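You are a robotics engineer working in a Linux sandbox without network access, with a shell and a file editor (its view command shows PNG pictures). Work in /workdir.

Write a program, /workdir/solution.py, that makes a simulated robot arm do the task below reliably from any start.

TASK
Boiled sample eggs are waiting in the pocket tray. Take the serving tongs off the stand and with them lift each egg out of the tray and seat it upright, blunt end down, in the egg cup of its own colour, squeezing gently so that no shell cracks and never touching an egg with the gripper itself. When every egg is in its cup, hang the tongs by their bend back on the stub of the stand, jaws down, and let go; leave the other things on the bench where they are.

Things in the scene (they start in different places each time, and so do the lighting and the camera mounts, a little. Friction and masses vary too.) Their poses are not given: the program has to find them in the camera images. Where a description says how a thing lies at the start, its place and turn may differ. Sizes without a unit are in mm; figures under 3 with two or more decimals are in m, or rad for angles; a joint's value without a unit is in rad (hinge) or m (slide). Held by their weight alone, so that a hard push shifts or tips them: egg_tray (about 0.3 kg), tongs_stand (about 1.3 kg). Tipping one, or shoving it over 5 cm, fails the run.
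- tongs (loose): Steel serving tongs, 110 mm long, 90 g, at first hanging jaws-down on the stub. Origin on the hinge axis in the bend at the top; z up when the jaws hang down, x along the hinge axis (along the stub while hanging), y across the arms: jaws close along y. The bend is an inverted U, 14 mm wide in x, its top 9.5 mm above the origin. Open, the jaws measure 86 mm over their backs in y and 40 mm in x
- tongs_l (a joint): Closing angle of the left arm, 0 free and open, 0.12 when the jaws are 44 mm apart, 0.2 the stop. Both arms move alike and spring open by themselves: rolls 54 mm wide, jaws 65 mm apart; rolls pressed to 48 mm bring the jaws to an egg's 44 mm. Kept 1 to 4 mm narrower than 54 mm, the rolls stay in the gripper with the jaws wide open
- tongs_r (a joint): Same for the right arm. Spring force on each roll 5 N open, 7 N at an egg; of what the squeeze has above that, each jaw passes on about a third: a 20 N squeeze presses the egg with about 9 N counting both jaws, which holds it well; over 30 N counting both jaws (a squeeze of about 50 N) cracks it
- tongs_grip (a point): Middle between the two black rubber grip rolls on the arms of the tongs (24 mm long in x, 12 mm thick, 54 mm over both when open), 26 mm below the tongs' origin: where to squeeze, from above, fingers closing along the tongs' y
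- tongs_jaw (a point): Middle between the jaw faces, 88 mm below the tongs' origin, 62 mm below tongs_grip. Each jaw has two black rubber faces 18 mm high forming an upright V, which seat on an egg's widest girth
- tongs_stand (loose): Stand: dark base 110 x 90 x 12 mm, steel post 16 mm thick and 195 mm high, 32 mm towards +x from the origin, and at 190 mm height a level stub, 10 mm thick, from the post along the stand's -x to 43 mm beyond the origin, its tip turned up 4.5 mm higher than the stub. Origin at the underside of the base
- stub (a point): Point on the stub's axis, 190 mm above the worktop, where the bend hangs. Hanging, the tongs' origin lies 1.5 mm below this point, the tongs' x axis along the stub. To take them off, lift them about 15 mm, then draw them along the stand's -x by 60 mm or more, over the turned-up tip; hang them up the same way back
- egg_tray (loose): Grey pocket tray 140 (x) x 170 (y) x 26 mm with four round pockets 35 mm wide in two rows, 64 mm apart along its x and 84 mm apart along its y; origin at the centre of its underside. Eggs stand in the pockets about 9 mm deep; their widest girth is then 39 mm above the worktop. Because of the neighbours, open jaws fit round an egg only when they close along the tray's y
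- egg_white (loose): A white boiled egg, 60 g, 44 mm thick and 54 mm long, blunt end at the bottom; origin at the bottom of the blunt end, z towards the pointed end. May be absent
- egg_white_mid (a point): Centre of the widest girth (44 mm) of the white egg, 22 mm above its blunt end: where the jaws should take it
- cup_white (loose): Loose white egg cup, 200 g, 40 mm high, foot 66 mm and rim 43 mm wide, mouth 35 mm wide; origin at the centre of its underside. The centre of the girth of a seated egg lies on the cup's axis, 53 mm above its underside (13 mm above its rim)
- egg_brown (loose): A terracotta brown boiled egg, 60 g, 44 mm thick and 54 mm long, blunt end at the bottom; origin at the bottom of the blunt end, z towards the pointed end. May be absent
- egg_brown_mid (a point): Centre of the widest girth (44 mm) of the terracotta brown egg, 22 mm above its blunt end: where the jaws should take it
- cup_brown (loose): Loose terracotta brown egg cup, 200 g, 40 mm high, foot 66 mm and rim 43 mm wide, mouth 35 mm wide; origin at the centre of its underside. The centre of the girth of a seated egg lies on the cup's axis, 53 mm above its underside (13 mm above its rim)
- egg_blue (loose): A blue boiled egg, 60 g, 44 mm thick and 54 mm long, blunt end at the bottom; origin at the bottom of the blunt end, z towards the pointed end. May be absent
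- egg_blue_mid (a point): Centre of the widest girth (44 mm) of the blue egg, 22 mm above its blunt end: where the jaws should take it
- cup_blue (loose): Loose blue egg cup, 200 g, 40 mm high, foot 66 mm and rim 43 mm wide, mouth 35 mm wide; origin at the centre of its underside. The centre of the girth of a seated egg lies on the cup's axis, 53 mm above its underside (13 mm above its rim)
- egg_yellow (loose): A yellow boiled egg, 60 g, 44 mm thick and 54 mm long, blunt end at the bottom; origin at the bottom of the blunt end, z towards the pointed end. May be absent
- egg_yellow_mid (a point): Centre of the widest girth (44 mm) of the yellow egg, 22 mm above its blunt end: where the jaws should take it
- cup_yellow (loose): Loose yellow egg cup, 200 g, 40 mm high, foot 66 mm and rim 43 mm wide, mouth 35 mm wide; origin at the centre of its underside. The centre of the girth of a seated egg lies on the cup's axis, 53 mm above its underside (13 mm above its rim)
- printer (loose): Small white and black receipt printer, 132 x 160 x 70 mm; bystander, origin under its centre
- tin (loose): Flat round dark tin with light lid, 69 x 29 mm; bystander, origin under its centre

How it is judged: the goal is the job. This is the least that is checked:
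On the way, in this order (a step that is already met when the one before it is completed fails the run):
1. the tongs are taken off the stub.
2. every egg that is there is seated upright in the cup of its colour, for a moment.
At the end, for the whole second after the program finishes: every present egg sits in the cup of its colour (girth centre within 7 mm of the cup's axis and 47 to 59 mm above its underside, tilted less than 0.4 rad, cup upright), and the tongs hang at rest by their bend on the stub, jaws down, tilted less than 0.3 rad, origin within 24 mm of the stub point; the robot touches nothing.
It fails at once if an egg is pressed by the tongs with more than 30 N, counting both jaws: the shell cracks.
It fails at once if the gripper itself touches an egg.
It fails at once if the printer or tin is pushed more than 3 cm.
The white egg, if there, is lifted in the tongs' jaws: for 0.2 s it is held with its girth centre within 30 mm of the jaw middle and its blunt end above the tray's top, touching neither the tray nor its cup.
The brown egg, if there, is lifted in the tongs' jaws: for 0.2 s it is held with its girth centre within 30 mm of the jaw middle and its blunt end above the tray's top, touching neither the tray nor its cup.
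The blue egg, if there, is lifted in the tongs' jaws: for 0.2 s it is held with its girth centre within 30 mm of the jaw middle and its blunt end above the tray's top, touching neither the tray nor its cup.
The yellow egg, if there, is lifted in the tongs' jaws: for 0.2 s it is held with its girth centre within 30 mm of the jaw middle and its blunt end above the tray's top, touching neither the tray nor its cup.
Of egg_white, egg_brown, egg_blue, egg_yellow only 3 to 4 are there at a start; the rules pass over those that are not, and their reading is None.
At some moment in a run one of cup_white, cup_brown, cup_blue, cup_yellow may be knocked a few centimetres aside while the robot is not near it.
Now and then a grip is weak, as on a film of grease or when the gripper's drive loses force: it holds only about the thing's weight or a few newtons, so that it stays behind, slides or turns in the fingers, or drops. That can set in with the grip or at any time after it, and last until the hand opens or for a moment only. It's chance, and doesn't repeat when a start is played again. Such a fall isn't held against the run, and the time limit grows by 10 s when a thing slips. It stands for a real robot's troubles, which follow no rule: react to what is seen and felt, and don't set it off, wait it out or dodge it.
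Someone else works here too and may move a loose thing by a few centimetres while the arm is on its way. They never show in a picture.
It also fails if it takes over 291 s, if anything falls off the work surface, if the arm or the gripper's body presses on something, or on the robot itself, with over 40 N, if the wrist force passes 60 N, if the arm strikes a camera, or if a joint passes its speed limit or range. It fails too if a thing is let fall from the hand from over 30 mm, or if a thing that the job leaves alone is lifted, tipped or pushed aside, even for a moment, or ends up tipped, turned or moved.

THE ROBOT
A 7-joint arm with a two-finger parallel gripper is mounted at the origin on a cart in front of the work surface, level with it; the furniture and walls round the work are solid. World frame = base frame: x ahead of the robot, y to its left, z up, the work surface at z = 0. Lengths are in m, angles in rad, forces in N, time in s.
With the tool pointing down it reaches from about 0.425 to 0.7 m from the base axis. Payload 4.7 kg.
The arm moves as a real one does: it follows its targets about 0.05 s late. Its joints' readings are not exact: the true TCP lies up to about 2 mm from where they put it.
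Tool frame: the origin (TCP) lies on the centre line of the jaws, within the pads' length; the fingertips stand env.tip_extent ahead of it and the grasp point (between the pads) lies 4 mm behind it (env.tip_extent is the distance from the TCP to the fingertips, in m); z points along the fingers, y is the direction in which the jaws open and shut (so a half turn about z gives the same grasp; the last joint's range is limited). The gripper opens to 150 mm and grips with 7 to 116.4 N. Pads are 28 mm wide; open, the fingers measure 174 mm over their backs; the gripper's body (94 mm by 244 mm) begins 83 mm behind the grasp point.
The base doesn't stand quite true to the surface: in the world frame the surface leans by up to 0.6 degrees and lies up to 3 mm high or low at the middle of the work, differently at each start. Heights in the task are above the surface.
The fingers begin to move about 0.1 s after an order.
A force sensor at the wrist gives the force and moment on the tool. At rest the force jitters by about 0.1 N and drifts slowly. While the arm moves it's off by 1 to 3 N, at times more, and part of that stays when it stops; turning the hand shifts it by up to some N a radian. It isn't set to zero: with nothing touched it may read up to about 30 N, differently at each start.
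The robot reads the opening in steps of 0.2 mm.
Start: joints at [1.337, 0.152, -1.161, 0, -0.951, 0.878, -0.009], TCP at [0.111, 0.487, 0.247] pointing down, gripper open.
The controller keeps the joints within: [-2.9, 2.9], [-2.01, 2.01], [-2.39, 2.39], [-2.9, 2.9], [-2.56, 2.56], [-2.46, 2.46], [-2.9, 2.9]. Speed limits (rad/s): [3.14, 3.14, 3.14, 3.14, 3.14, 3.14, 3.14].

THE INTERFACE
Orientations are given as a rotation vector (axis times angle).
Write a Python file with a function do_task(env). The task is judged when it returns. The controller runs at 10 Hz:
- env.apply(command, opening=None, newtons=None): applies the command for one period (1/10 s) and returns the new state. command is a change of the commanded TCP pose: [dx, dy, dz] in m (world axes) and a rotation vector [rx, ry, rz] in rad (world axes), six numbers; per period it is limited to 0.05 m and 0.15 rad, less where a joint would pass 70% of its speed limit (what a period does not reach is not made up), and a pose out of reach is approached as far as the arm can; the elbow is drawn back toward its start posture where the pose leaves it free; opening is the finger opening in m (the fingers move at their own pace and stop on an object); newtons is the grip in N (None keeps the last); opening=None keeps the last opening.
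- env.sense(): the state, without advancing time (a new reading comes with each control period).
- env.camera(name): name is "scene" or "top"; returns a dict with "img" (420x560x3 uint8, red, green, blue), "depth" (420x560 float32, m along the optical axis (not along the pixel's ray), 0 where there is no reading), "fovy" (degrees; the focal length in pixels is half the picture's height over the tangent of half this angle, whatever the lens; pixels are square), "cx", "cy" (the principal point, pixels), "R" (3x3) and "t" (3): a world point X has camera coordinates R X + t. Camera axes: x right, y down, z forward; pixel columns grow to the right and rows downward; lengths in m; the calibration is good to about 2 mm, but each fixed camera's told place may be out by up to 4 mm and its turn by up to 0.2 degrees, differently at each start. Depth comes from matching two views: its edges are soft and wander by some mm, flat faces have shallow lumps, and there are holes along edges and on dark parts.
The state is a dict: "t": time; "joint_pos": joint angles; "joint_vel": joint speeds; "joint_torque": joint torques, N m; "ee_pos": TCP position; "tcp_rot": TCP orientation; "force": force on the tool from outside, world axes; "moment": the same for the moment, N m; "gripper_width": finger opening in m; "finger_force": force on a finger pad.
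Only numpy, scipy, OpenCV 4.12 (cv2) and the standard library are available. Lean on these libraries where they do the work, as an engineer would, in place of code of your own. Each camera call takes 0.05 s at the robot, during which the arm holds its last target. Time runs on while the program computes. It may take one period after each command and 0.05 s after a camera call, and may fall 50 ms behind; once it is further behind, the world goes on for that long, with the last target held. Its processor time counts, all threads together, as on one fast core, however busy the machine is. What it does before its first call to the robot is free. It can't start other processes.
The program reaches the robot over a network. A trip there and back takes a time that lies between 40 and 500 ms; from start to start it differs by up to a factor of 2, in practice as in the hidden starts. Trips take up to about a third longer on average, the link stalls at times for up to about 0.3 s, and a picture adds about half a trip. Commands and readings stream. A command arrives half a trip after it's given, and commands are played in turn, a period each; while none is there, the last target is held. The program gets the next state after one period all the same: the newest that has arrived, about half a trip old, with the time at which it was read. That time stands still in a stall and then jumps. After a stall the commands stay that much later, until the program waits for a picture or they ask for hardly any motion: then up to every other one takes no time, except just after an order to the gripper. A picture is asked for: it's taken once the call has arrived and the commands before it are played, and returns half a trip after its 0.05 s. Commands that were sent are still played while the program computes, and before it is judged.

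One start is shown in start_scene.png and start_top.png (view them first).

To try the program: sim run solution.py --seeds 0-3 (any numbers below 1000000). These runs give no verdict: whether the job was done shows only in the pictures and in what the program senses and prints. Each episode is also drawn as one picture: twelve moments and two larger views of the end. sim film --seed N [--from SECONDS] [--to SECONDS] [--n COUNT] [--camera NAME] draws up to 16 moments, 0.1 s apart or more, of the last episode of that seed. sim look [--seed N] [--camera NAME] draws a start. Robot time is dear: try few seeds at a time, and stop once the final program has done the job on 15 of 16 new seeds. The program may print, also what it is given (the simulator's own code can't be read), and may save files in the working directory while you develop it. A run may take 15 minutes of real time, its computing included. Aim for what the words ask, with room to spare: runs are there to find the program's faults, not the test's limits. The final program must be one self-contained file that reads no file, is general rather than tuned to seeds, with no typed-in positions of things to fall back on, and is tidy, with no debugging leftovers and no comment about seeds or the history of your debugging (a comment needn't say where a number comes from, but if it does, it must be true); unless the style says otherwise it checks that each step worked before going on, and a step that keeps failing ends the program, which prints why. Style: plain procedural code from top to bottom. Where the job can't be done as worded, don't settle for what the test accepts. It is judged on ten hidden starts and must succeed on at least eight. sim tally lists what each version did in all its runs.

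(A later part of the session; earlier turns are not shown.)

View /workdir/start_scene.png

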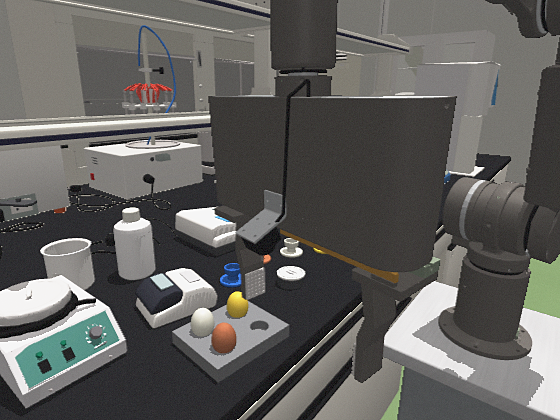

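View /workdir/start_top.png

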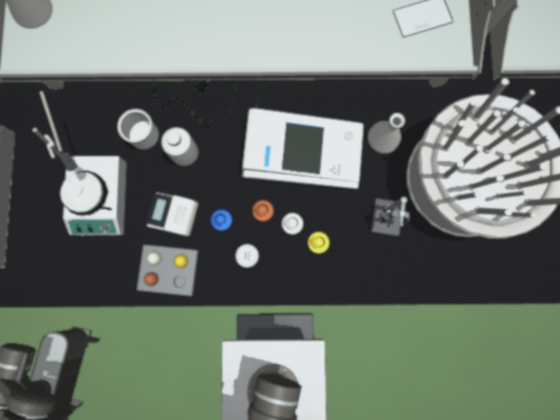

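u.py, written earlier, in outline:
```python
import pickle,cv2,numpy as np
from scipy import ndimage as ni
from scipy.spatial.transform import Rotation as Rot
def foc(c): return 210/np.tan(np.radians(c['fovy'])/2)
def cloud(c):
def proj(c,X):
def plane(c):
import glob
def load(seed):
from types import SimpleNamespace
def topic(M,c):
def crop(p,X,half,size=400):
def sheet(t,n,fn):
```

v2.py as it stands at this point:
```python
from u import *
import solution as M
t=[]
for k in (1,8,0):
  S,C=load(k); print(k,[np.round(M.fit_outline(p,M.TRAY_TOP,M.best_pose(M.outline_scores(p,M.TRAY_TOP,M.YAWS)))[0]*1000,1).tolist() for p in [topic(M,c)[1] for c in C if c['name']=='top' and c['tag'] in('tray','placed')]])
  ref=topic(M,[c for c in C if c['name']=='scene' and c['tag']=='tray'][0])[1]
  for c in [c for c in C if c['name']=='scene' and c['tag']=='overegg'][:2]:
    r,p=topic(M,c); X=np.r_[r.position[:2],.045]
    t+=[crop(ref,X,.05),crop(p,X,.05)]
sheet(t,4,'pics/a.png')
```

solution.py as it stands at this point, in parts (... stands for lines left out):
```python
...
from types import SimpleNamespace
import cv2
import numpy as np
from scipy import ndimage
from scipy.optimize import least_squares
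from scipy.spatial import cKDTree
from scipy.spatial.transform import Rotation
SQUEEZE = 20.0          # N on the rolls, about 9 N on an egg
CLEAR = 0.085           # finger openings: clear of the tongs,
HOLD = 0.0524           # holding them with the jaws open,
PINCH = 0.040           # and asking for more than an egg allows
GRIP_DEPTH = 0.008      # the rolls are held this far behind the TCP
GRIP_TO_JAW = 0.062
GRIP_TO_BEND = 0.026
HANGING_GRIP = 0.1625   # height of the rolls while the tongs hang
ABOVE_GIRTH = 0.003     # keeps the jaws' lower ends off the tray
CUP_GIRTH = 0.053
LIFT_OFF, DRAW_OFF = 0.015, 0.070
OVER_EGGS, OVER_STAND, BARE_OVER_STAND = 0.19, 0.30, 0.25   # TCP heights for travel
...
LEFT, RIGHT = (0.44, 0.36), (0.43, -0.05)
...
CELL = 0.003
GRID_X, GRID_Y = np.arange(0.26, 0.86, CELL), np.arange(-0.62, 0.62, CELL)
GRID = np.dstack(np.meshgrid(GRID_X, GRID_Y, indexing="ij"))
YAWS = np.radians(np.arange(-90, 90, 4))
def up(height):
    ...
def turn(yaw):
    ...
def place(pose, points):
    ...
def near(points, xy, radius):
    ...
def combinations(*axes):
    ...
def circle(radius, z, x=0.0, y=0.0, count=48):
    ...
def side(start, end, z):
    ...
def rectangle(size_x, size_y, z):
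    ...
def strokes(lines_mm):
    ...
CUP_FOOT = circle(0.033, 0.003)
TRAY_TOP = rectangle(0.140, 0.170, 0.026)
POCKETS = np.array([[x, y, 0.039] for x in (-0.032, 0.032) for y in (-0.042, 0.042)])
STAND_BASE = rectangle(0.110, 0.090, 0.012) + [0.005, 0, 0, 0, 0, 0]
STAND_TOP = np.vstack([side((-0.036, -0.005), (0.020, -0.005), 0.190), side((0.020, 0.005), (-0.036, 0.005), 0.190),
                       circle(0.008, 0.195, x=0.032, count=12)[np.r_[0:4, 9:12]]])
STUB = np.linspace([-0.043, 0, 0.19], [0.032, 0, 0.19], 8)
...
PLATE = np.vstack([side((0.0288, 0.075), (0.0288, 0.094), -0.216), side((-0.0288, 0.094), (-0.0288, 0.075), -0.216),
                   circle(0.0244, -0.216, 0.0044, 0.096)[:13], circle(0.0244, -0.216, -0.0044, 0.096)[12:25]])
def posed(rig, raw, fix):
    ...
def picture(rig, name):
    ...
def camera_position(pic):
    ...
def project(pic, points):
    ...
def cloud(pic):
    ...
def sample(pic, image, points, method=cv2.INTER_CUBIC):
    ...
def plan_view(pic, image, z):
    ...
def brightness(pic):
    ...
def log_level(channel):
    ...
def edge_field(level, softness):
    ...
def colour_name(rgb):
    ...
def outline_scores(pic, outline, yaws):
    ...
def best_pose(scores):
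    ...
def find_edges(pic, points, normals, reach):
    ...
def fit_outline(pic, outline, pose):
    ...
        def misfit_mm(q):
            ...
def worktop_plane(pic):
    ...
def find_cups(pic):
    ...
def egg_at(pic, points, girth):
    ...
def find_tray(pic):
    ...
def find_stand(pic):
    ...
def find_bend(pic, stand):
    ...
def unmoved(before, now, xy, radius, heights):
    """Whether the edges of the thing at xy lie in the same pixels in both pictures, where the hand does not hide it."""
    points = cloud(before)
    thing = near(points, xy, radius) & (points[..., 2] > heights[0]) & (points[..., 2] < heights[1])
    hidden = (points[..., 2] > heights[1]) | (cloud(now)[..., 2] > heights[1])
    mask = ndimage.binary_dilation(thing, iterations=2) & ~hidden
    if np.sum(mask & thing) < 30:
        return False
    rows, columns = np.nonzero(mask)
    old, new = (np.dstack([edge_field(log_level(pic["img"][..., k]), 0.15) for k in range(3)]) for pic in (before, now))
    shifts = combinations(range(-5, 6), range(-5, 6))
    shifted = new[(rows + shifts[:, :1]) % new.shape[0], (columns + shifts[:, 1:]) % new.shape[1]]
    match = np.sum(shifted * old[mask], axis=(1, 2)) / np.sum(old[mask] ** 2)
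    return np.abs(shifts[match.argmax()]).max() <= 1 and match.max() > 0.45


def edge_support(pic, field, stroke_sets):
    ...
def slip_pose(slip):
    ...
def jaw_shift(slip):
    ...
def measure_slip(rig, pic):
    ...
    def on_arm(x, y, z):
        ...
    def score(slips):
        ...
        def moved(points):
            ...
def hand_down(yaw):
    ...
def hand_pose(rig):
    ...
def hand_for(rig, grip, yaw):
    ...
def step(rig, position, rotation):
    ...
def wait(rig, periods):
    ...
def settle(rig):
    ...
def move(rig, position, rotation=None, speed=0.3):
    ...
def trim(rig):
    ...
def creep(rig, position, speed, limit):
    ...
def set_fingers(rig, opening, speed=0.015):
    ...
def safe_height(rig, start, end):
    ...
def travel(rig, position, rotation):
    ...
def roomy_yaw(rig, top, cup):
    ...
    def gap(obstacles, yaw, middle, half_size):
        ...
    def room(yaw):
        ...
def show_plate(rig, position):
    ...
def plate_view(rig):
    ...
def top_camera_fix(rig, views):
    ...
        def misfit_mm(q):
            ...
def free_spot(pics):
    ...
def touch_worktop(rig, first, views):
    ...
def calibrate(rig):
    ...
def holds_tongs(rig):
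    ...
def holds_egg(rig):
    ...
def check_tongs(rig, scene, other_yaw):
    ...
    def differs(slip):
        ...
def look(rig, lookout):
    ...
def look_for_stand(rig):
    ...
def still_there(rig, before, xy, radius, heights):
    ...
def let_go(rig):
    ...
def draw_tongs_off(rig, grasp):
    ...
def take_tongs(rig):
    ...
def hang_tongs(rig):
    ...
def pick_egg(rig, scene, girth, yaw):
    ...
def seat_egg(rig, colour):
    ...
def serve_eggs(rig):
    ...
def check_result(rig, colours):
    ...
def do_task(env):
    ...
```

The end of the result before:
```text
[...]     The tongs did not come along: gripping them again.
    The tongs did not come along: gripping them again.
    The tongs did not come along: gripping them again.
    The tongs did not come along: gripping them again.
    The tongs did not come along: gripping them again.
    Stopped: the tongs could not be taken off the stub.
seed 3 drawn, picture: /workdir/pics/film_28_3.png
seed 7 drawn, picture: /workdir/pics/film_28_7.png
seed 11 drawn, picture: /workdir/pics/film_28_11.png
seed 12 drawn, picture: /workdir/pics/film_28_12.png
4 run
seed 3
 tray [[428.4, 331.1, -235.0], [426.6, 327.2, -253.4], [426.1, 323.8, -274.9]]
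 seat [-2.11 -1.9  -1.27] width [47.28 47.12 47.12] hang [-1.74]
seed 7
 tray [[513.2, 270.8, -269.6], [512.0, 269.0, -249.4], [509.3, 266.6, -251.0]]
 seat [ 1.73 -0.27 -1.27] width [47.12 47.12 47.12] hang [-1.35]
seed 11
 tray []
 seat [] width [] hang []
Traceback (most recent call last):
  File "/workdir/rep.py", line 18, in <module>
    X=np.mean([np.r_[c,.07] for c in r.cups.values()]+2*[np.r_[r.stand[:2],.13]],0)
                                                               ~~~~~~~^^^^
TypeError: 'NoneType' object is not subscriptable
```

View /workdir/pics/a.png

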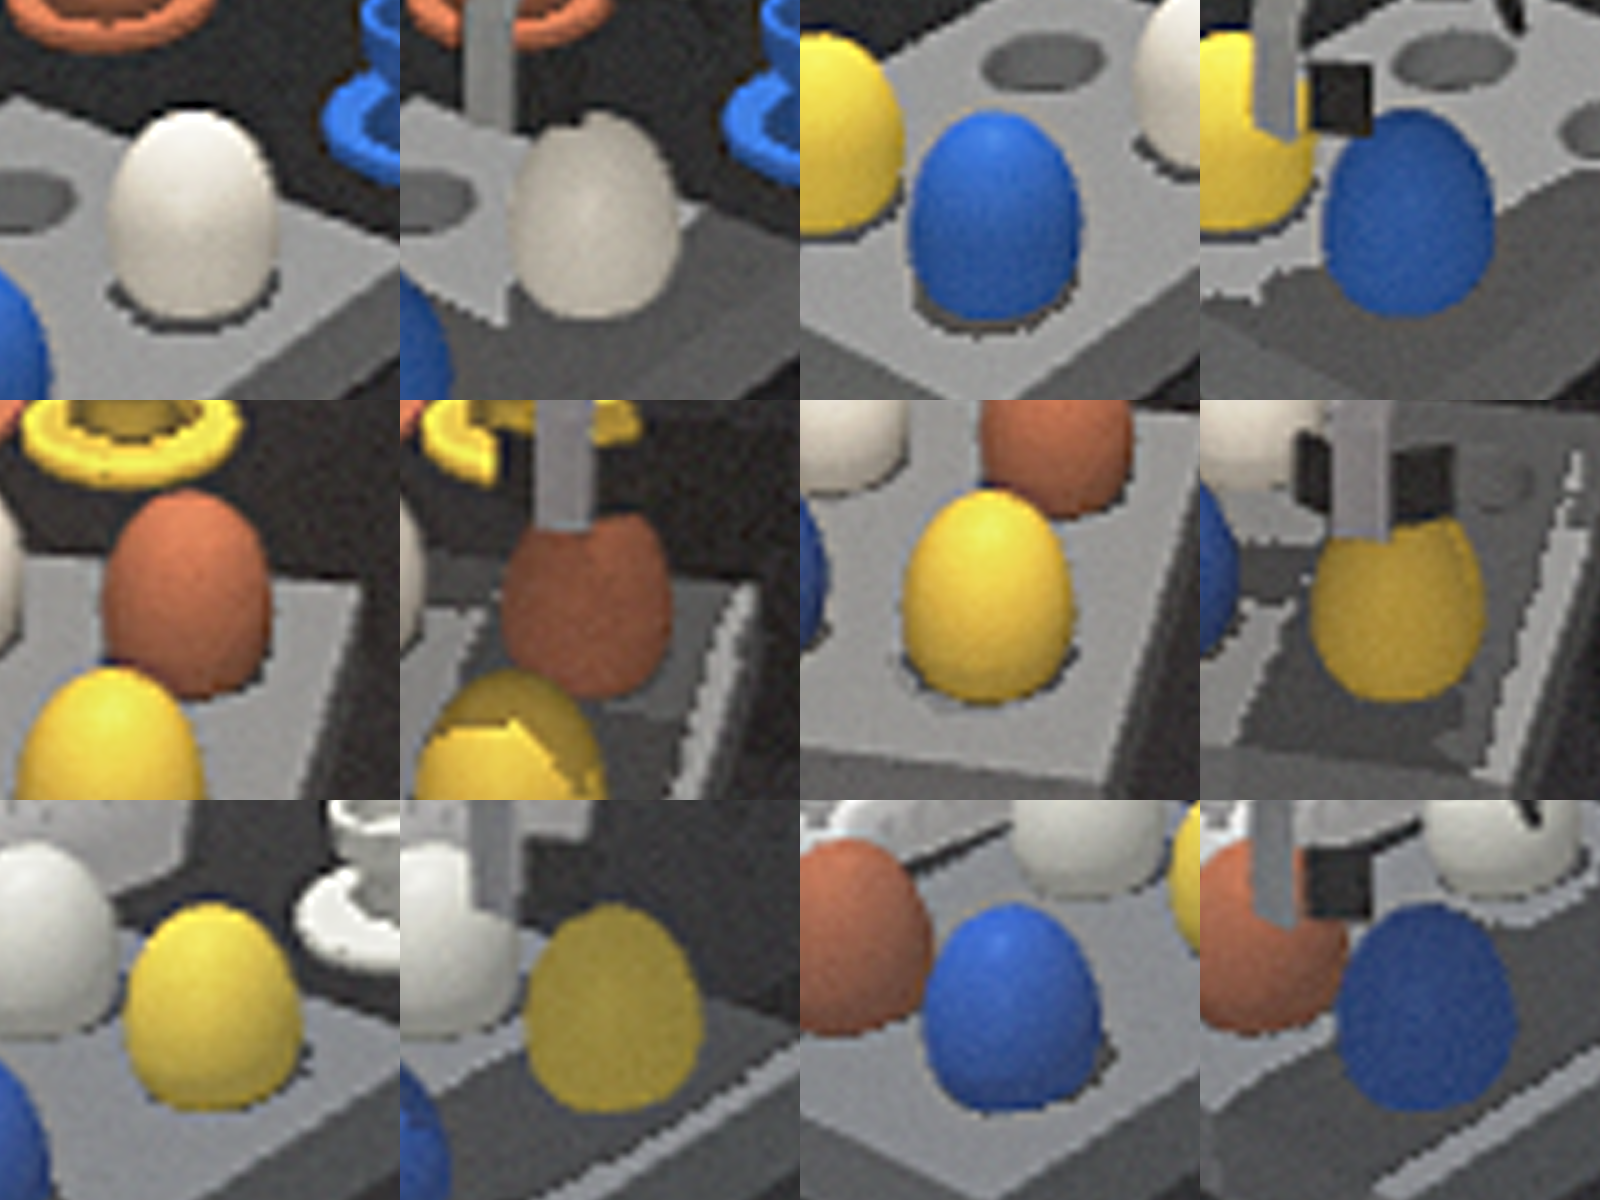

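```bash
cd /workdir; cat > v2.py <<'E'
from u import *
import solution as M
S,C=load(11); t=[]
r,p=topic(M,C[-2]); st=M.find_stand(p); print(C[-2]['name'],st); t.append(crop(p,np.r_[st[:2],.1],.25,500))
r,p=topic(M,C[-1]); t.append(crop(p,np.r_[st[:2],.2],.3,500))
for s in S[-8:]: print(s['t'],s['who'],s['ee_pos']*1000,s['force'])
S,C=load(12)
for c in [c for c in C if 'draw_tongs' in c['who']][:2]:
    r,p=topic(M,c); print(r.stand,M.measure_slip(r,p)*1000); t.append(crop(p,r.position,.09,500))
sheet(t,4,'pics/a.png')
S,C=load(3)
i=[i for i,s in enumerate(S) if 'pick_egg/set_f' in s['who']][0]
for s in S[i-8:i+32]: print('%.2f'%s['t'],s['who'],s['ee_pos']*1000,s['force'],s['moment']*100,np.array([s['gripper_width']*1000,s['finger_force']]))
E
python3 v2.py
```

View /workdir/pics/a.png

View /workdir/pics/film_28_11.png

```text
top [ 0.61 -0.37  0.13]
25.3917 take_tongs/travel/move/step [ 567.87 -238.51  245.7 ] [-9.46  3.14 -6.12]
25.5 take_tongs/travel/move/step [ 572.31 -263.16  245.81] [-10.05   2.96  -5.92]
25.5917 take_tongs/travel/move/step [ 575.4  -283.1   245.88] [-8.66  5.47 -5.38]
25.7 take_tongs/travel/move/step [ 579.76 -302.58  245.95] [-8.23  6.74 -6.72]
25.7917 take_tongs/travel/move/step [ 583.11 -317.43  246.02] [-7.8   6.25 -4.67]
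25.9 take_tongs/travel/move/step [ 586.6  -333.24  246.06] [-8.97  5.12 -6.22]
26.0 take_tongs/travel/move/step [ 586.4  -342.33  246.32] [-13.9   14.36   2.68]
26.0917 take_tongs/travel/move/step [ 589.63 -340.42  246.31] [-10.41  33.23  -1.6 ]
[ 0.39 -0.43  0.26] [  3.   19.5 -55.  -80. ]
[ 0.39 -0.43  0.26] [  3.   19.5 -70.  -80. ]
50.96 serve_eggs/pick_egg/creep/step [467.86 364.3  106.71] [4.85 0.41 2.89] [ 5.63 -2.74 -1.18] [52.48  6.29]
51.06 serve_eggs/pick_egg/creep/step [467.89 364.33 103.38] [4.92 0.6  2.52] [ 7.3  -3.24 -3.42] [52.48  6.29]
51.16 serve_eggs/pick_egg/creep/step [467.92 364.35 100.05] [4.5  0.55 3.36] [ 5.98 -3.87 -1.48] [52.48  6.29]
51.26 serve_eggs/pick_egg/creep/step [467.94 364.37  96.71] [5.14 0.25 2.27] [ 7.85 -2.91 -1.26] [52.48  6.29]
51.36 serve_eggs/pick_egg/creep/step [467.97 364.39  93.38] [5.08 0.4  2.29] [ 7.96 -3.02 -2.03] [52.48  6.29]
51.47 serve_eggs/pick_egg/creep/step [467.39 363.94  92.08] [5.13 0.44 2.08] [ 5.51 -0.74 -4.05] [52.48  6.29]
51.57 serve_eggs/pick_egg/creep/step [467.46 364.    92.07] [4.73 0.59 1.84] [ 4.5  -1.26 -1.79] [52.48  6.28]
51.66 serve_eggs/pick_egg/creep/move/step [467.75 364.23  92.31] [4.75 0.59 2.39] [ 8.16 -3.23 -1.24] [52.48  6.29]
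51.76 serve_eggs/pick_egg/set_fingers/wait/step [467.66 364.07  92.03] [4.56 0.52 1.9 ] [ 6.77  2.3  -1.14] [52.48  6.28]
51.86 serve_eggs/pick_egg/set_fingers/wait/step [468.1  363.8   92.24] [5.5  0.66 2.63] [ 7.54 -3.88 -0.6 ] [52.17  6.54]
51.95 serve_eggs/pick_egg/set_fingers/wait/step [468.18 363.55  92.14] [5.21 0.33 2.26] [ 4.31 -3.93 -0.72] [51.1   6.63]
52.05 serve_eggs/pick_egg/set_fingers/wait/step [468.21 363.49  92.12] [ 4.95 -0.11  2.5 ] [21.16 -2.7  -1.66] [49.73  9.12]
52.17 serve_eggs/pick_egg/set_fingers/wait/step [469.8  365.89  92.25] [3.91 1.95 2.98] [50.65 18.7  -1.75] [48.04  9.95]
52.26 serve_eggs/pick_egg/set_fingers/wait/step [469.37 366.53  92.2 ] [5.04 0.86 2.05] [ 7.1  -1.25 -0.53] [47.58 20.  ]
52.37 serve_eggs/pick_egg/set_fingers/wait/step [469.44 366.51  92.2 ] [4.91 0.77 1.86] [12.55 -1.95 -2.21] [47.58 20.  ]
52.46 serve_eggs/pick_egg/set_fingers/wait/step [469.42 366.52  92.2 ] [4.96 0.83 2.25] [11.15 -2.59 -0.72] [47.58 20.  ]
52.56 serve_eggs/pick_egg/set_fingers/wait/step [469.44 366.51  92.2 ] [4.73 1.26 2.22] [15.67 -0.34 -1.35] [47.58 20.  ]
52.66 serve_eggs/pick_egg/set_fingers/wait/step [469.7  366.28  92.23] [4.46 1.74 2.39] [29.68  7.07 -0.97] [47.58 20.  ]
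52.77 serve_eggs/pick_egg/set_fingers/wait/step [469.57 366.1   92.28] [5.38 1.62 2.5 ] [47.54 -4.43 -1.  ] [47.58 20.  ]
52.86 serve_eggs/pick_egg/set_fingers/wait/step [468.94 366.14  92.33] [5.72 1.78 2.57] [ 48.94 -18.26  -3.57] [47.58 20.  ]
52.96 serve_eggs/pick_egg/set_fingers/wait/step [468.19 366.33  92.39] [5.74 1.96 3.09] [ 51.48 -18.94  -1.25] [47.28 20.  ]
53.06 serve_eggs/pick_egg/set_fingers/wait/step [467.97 366.16  92.4 ] [5.95 2.63 2.87] [ 54.13 -20.11  -1.25] [47.28 20.  ]
53.16 serve_eggs/pick_egg/set_fingers/wait/step [468.07 365.17  92.35] [5.59 1.82 2.87] [ 50.64 -13.57  -3.14] [47.28 20.  ]
53.26 serve_eggs/pick_egg/move/step [468.22 364.67  92.34] [5.3  2.14 2.85] [ 49.79 -10.57  -1.14] [47.28 20.  ]
53.36 serve_eggs/pick_egg/move/step [468.11 364.17  92.34] [5.66 2.39 3.04] [ 50.77 -16.16  -2.05] [47.28 20.  ]
53.46 serve_eggs/pick_egg/move/step [467.32 363.21  92.41] [6.34 1.4  2.24] [ 44.02 -35.59  -1.17] [47.28 20.  ]
53.56 serve_eggs/pick_egg/move/step [465.98 361.86  94.47] [5.67 0.28 1.68] [ 8.09 -6.58 -1.79] [47.28 20.  ]
53.65 serve_eggs/pick_egg/move/step [465.87 361.69  97.81] [4.84 0.35 1.02] [ 5.38 -1.18 -1.9 ] [47.28 20.  ]
53.77 serve_eggs/pick_egg/move/step [467.42 362.89 103.71] [5.84 0.31 2.53] [ 8.61 -5.54 -1.69] [47.28 20.  ]
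53.87 serve_eggs/pick_egg/settle/wait/step [467.95 363.31 106.28] [4.79 0.38 1.65] [ 7.84 -5.26 -1.25] [47.28 20.  ]
53.97 serve_eggs/pick_egg/settle/wait/step [467.96 363.31 106.79] [5.23 0.61 1.63] [ 7.44 -3.35 -2.63] [47.28 20.  ]
54.07 serve_eggs/pick_egg/settle/wait/step [467.95 363.3  106.94] [5.14 0.52 1.56] [ 5.94 -1.86 -1.72] [47.28 20.  ]
54.16 serve_eggs/seat_egg/look/travel/move/step [467.97 363.32 107.09] [5.22 0.43 1.85] [ 5.89 -1.72 -3.25] [47.28 20.  ]
54.26 serve_eggs/seat_egg/look/travel/move/step [467.91 363.26 108.64] [ 5.02 -0.12  1.31] [ 5.23  0.01 -1.41] [47.28 20.  ]
54.37 serve_eggs/seat_egg/look/travel/move/step [467.73 363.12 114.93] [6.   0.79 1.71] [ 5.49  0.33 -1.23] [47.28 20.  ]
54.47 serve_eggs/seat_egg/look/travel/move/step [468.05 363.36 125.31] [4.17 1.14 1.15] [ 6.1 -4.5 -1.6] [47.28 20.  ]
54.56 serve_eggs/seat_egg/look/travel/move/step [468.21 363.49 137.09] [4.59 0.44 1.24] [ 6.81 -1.64 -2.78] [47.28 20.  ]
54.66 serve_eggs/seat_egg/look/travel/move/step [468.26 363.53 150.9 ] [5.19 1.4  1.43] [ 8.21 -1.86 -0.7 ] [47.28 20.  ]
54.76 serve_eggs/seat_egg/look/travel/move/step [468.26 363.53 164.2 ] [5.82 1.62 1.23] [ 8.32 -3.15 -2.89] [47.28 20.  ]
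54.86 serve_eggs/seat_egg/look/travel/move/step [468.15 363.53 175.39] [4.51 0.92 3.02] [ 7.77 -4.36 -1.89] [47.28 20.  ]
```

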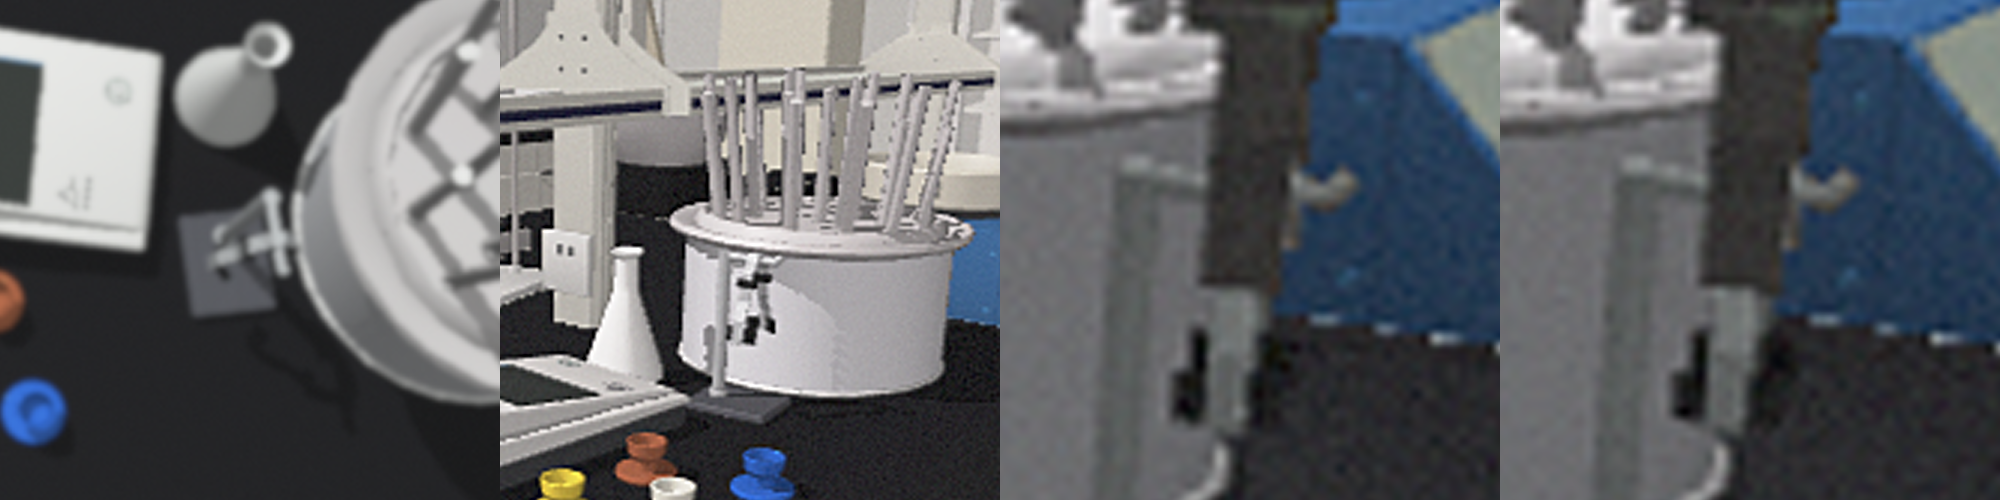

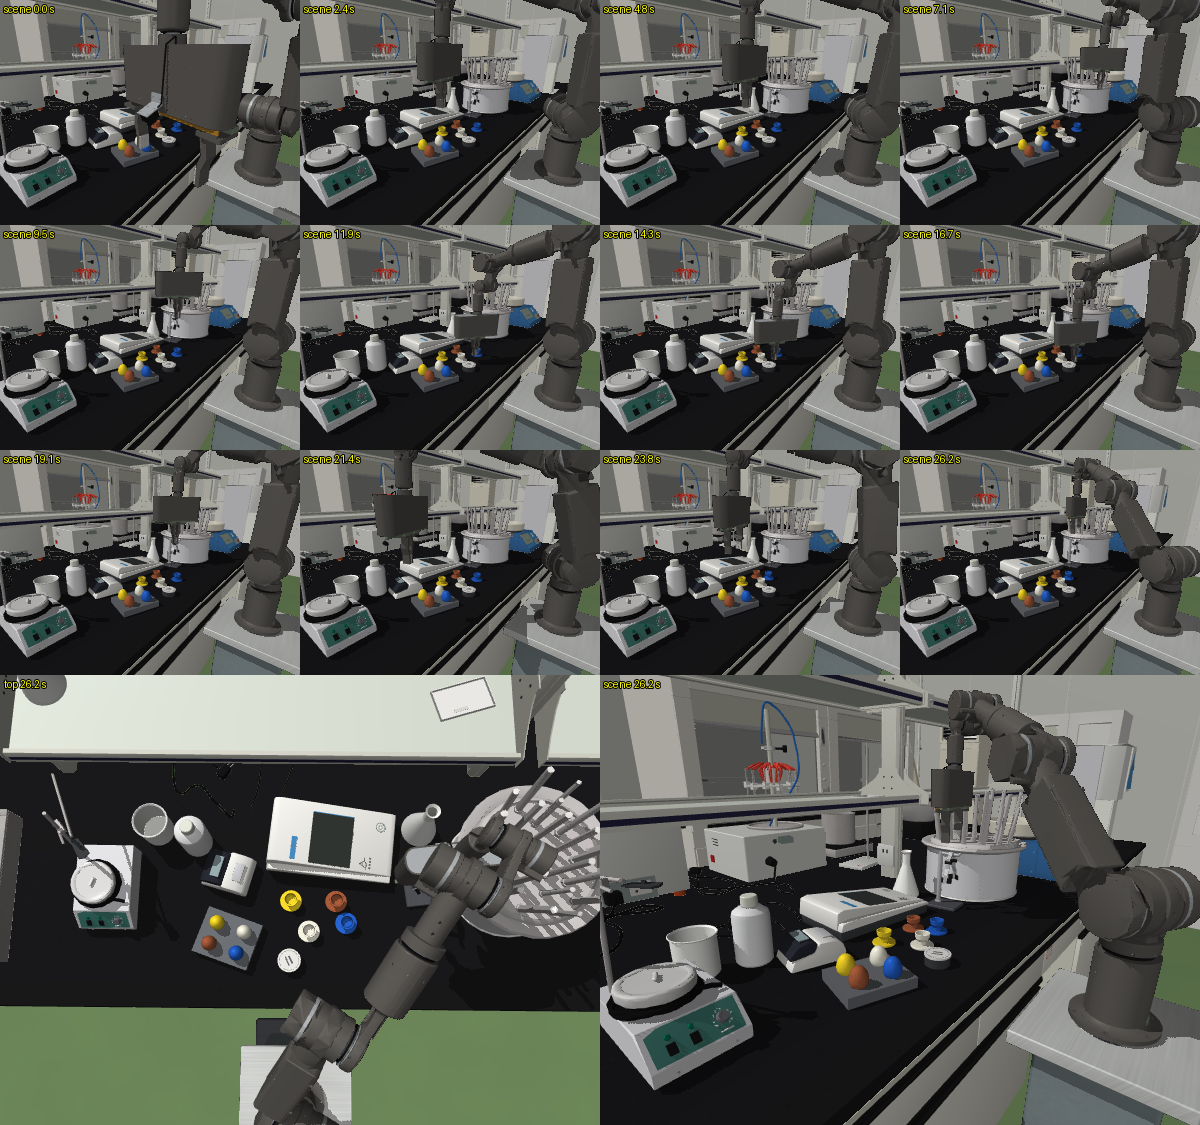

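```bash
cd /workdir; cat > v2.py <<'E'
from u import *
import solution as M
t=[]
for k in (11,12,0,1,2,4,5,7):
    S,C=load(k)
    c=[c for c in C if c['name']=='top' and (c['tag']=='stand' or 'look_for_stand' in c['who'])][0]; r,p=topic(M,c); st=M.find_stand(p)
    c2=[c for c in C if c['name']=='scene' and (c['tag']=='stand' or 'look_for_stand' in c['who'])][0]
    im=np.zeros((500,500,3),'u1'); px=lambda q:(int((-q[1]-.25)*1000),int((.9-q[0])*1000))
    P=np.vstack([M.cloud(p).reshape(-1,3),M.cloud(topic(M,c2)[1]).reshape(-1,3)[:0]]); P=P[(P[:,2]>.1)&(P[:,1]<-.2)&(P[:,2]<.6)]; P=P[np.argsort(P[:,2])]
    col=cv2.applyColorMap(np.clip((P[:,2]-.1)/.35*255,0,255).astype('u1'),cv2.COLORMAP_TURBO)[:,0]
    for q,cc in zip(P,col): cv2.circle(im,px(q),2,cc.tolist(),-1)
    box=np.array([[-.032,-.122,0],[.032,-.122,0],[.032,.122,0],[-.032,.122,0]])
    cv2.polylines(im,[np.array([px(q) for q in M.place(st,box-[.007,0,0])])],True,(255,255,255))
    if k==11: cv2.polylines(im,[np.array([px(q) for q in M.place([.586,-.340,.13],box)])],True,(0,0,255))
    for g in range(0,500,50): cv2.line(im,(g,0),(g,8),(255,255,255)); cv2.line(im,(0,g),(8,g),(255,255,255))
    t.append(im)
sheet(t,4,'pics/a.png')
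for k in range(0,11):
    S,C=load(k); c=[c for c in C if c['name']=='top' and (c['tag']=='tray' or c['who']=='serve_eggs/look/picture')][0]; r,p=topic(M,c)
    pose=M.fit_outline(p,M.TRAY_TOP,M.best_pose(M.outline_scores(p,M.TRAY_TOP,M.YAWS)))[0]
    o=M.TRAY_TOP; P=M.place(pose,o[:,:3]); N=o[:,3:]@M.turn(pose[2]).T; off,stp=M.find_edges(p,P,N,.008)
    ray=M.camera_position(p)-P; wall=(ray*N).sum(1)/ray[:,2]*26
    print(k,[ (round(np.median(wall[m]),1).item(),round(np.median(off[m])*1000,1).item()) for m in [o[:,3:]@n>.9 for n in ([1,0,0],[-1,0,0],[0,1,0],[0,-1,0])]],end=' ')
    for n,g in M.find_tray(p)[1].items():
        if n in('white','yellow'):
            q=M.fit_outline(p,M.circle(.022,.039),[*g[:2],0]); print(n,(q[0][:2]-g[:2])*1000,round(q[1],2),end=' ')
    print()
E
python3 v2.py
```

View /workdir/pics/a.png

```text
0 [(-4.2, 1.4), (1.6, 1.4), (-6.8, 1.8), (3.7, 1.8)] yellow [0.78 2.39] 1.0 white [1.11 2.  ] 1.0 
1 [(-3.1, 1.4), (0.5, 1.3), (-7.5, 1.8), (4.3, 1.8)] white [0.57 1.23] 1.0 yellow [1.12 2.37] 1.0 
2 [(-1.5, 1.2), (-1.1, 1.2), (-8.3, 1.7), (5.2, 1.7)] yellow [1.31 3.74] 0.83 white [2.02 4.48] 0.81 
3 [(-0.8, 1.6), (-1.7, 1.6), (-8.0, 1.9), (4.9, 2.0)] yellow [0.08 1.57] 0.75 white [0.18 0.78] 0.46 
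4 [(-3.7, 1.4), (1.2, 1.5), (-6.8, 1.7), (3.6, 1.7)] yellow [0.55 2.9 ] 1.0 
5 [(-5.2, 1.6), (2.6, 1.7), (-8.1, 1.8), (5.0, 1.8)] white [0.12 2.76] 0.83 
6 [(-4.8, 1.4), (2.3, 1.4), (-6.4, 1.6), (3.3, 1.5)] white [0.94 1.9 ] 0.69 
7 [(-2.4, 1.4), (-0.2, 1.4), (-7.0, 1.6), (3.8, 1.6)] white [0.5  1.16] 0.98 yellow [0.61 1.98] 1.0 
8 [(-4.8, 1.7), (2.3, 1.7), (-5.6, 1.8), (2.5, 1.7)] yellow [-0.58  2.68] 0.98 white [0.45 2.34] 1.0 
9 [(-5.6, 1.8), (3.0, 1.8), (-4.8, 1.7), (1.7, 1.6)] yellow [0.5  0.54] 0.58 white [1.25 2.65] 0.94 
10 [(-1.2, 1.2), (-1.4, 1.2), (-8.1, 1.7), (5.0, 1.7)] yellow [-0.6   2.27] 1.0 white [-0.3   1.63] 1.0
```

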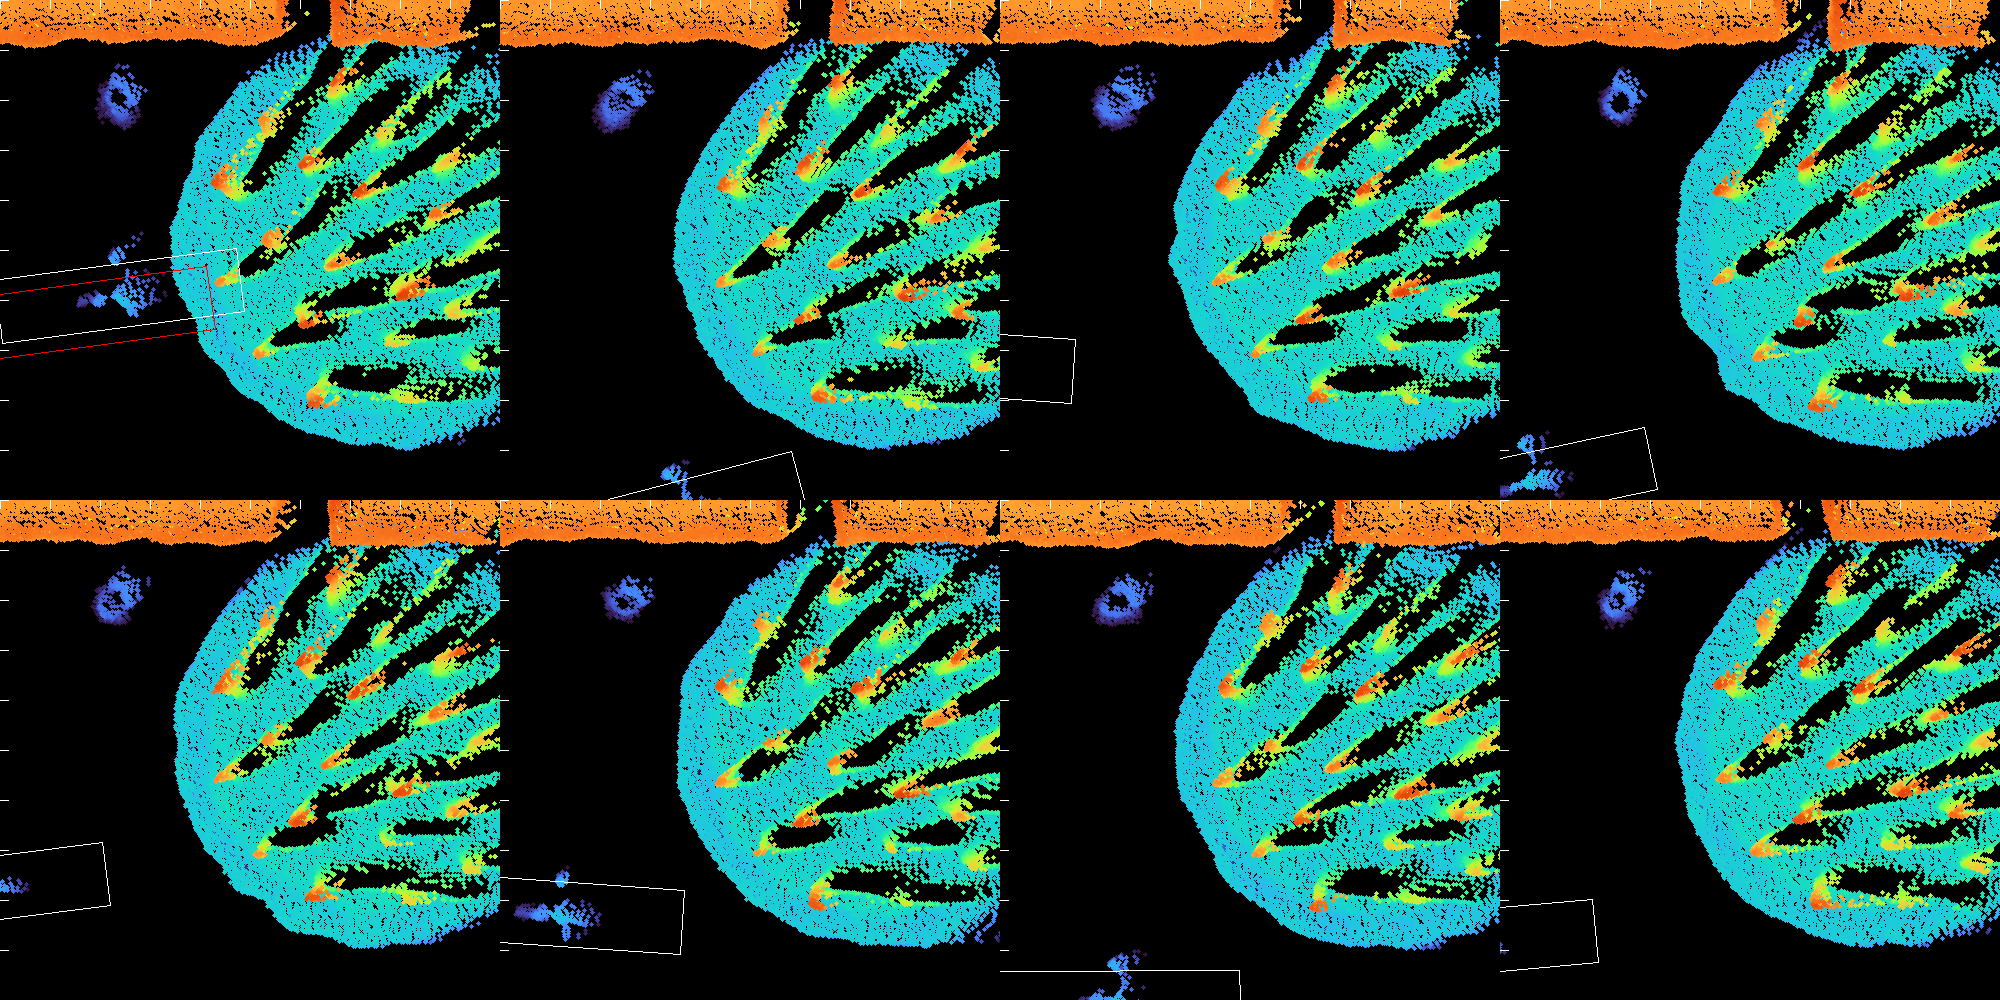

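```bash
cd /workdir; cat > v2.py <<'E'
from u import *
import solution as M
from solution import *
def measure_roll(rig,pic):
    position, rotation = hand_pose(rig)
    view = {**pic, "R": pic["R"] @ rotation.as_matrix(), "t": pic["t"] + pic["R"] @ position}
    field = edge_field(log_level(brightness(pic)), 0.25)
    pad = rig.state["gripper_width"] * 500
    out=[]
    for name,mk in (('f',lambda d:strokes([[(0,s*(pad+d),-22),(0,s*(pad+d),5)] for s in(-1,1)])),):
      for d in (10,11,12,13):
        ys=np.arange(-10,10,.25)/1000; sc=edge_support(view,field,mk(d)+(ys[:,None]*[0,1,0])[:,None,None]); out.append((d,ys[sc.argmax()]*1000,sc.max()))
    for a,b in((36.5,38.5),(37.5,39.5),(38.5,40.5),(37.5,38)):
      for h in (1.5,2.2,3):
        st=strokes([[(0,s*(a+e),38),(0,s*(b+e),60)] for s in(-1,1) for e in(-h,h)]); sc=edge_support(view,field,st+(ys[:,None]*[0,1,0])[:,None,None]); out.append((a+h/100,ys[sc.argmax()]*1000,sc.max()))
    return np.array(out)
o=[]
for k in (0,1,2,4):
    S,C=load(k); c=[c for c in C if c['name']=='scene' and c['tag']=='inspect'][2]; o.append(measure_roll(*topic(M,c)))
print(np.hstack(o))
t=[]
exec(open('solution.py').read().replace("return np.abs(shifts[match.argmax()]).max() <= 1 and match.max() > 0.45","return shifts[match.argmax()].tolist(),round(float(match.max()),2),int(np.sum(mask&thing))"),M.__dict__)
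for k in (3,7):
    S,C=load(k)
    for c in C:
        if c['name']!='scene': continue
        r,p=topic(M,c)
        if c['who']=='serve_eggs/seat_egg/look/picture': ref=p
        if c['who']=='serve_eggs/seat_egg/still_there/picture':
            print(k,M.unmoved(ref,p,r.position,.036,(.008,.045))); X=np.r_[r.position[:2],.04]; t+=[crop(ref,X,.08,300),crop(p,X,.08,300)]
sheet(t,6,'pics/a.png')
E
python3 v2.py
```

View /workdir/pics/a.png

```text
[[10.    0.    0.45 10.    4.75  0.49 10.    4.25  0.48 10.    4.    0.48]
 [11.   -3.5   0.39 11.    4.25  0.37 11.    1.    0.36 11.    3.5   0.37]
 [12.   -3.5   0.51 12.    1.5   0.51 12.    1.    0.49 12.    0.75  0.45]
 [13.   -3.75  0.53 13.    1.    0.55 13.    0.5   0.54 13.    0.    0.52]
 [36.52 -6.    0.39 36.52 -3.    0.42 36.52 -0.5   0.4  36.52 -0.75  0.43]
 [36.52 -5.    0.4  36.52 -0.75  0.43 36.52  1.25  0.37 36.52 -0.75  0.45]
 [36.53 -4.75  0.43 36.53  0.75  0.46 36.53  3.25  0.39 36.53 -1.25  0.42]
 [37.52 -8.    0.4  37.52 -1.5   0.39 37.52 -1.5   0.38 37.52 -1.75  0.41]
 [37.52 -5.    0.44 37.52  2.25  0.39 37.52  2.5   0.35 37.52 -1.75  0.44]
 [37.53 -5.    0.47 37.53  0.25  0.43 37.53  2.5   0.36 37.53 -1.75  0.43]
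 [38.52 -7.5   0.34 38.52  3.5   0.36 38.52 -1.    0.34 38.52  0.5   0.38]
 [38.52 -4.5   0.37 38.52  1.25  0.37 38.52 -1.75  0.32 38.52 -2.75  0.4 ]
 [38.53 -5.    0.39 38.53 -0.75  0.36 38.53  3.    0.3  38.53 -2.5   0.41]
 [37.52 -7.5   0.38 37.52 -3.    0.41 37.52  1.5   0.38 37.52 -1.25  0.45]
 [37.52 -5.    0.41 37.52 -0.25  0.41 37.52  1.75  0.37 37.52 -1.    0.45]
 [37.53 -5.    0.43 37.53  0.75  0.44 37.53  3.25  0.37 37.53 -1.75  0.42]]
3 ([1, 0], 0.36, 157)
3 ([2, 0], 0.34, 149)
3 ([1, 0], 0.54, 210)
3 ([1, 0], 0.46, 435)
7 ([0, 0], 0.62, 92)
7 ([1, 0], 0.4, 261)
7 ([0, 0], 0.37, 245)
7 ([0, 0], 0.39, 268)
7 ([1, 0], 0.44, 291)
```

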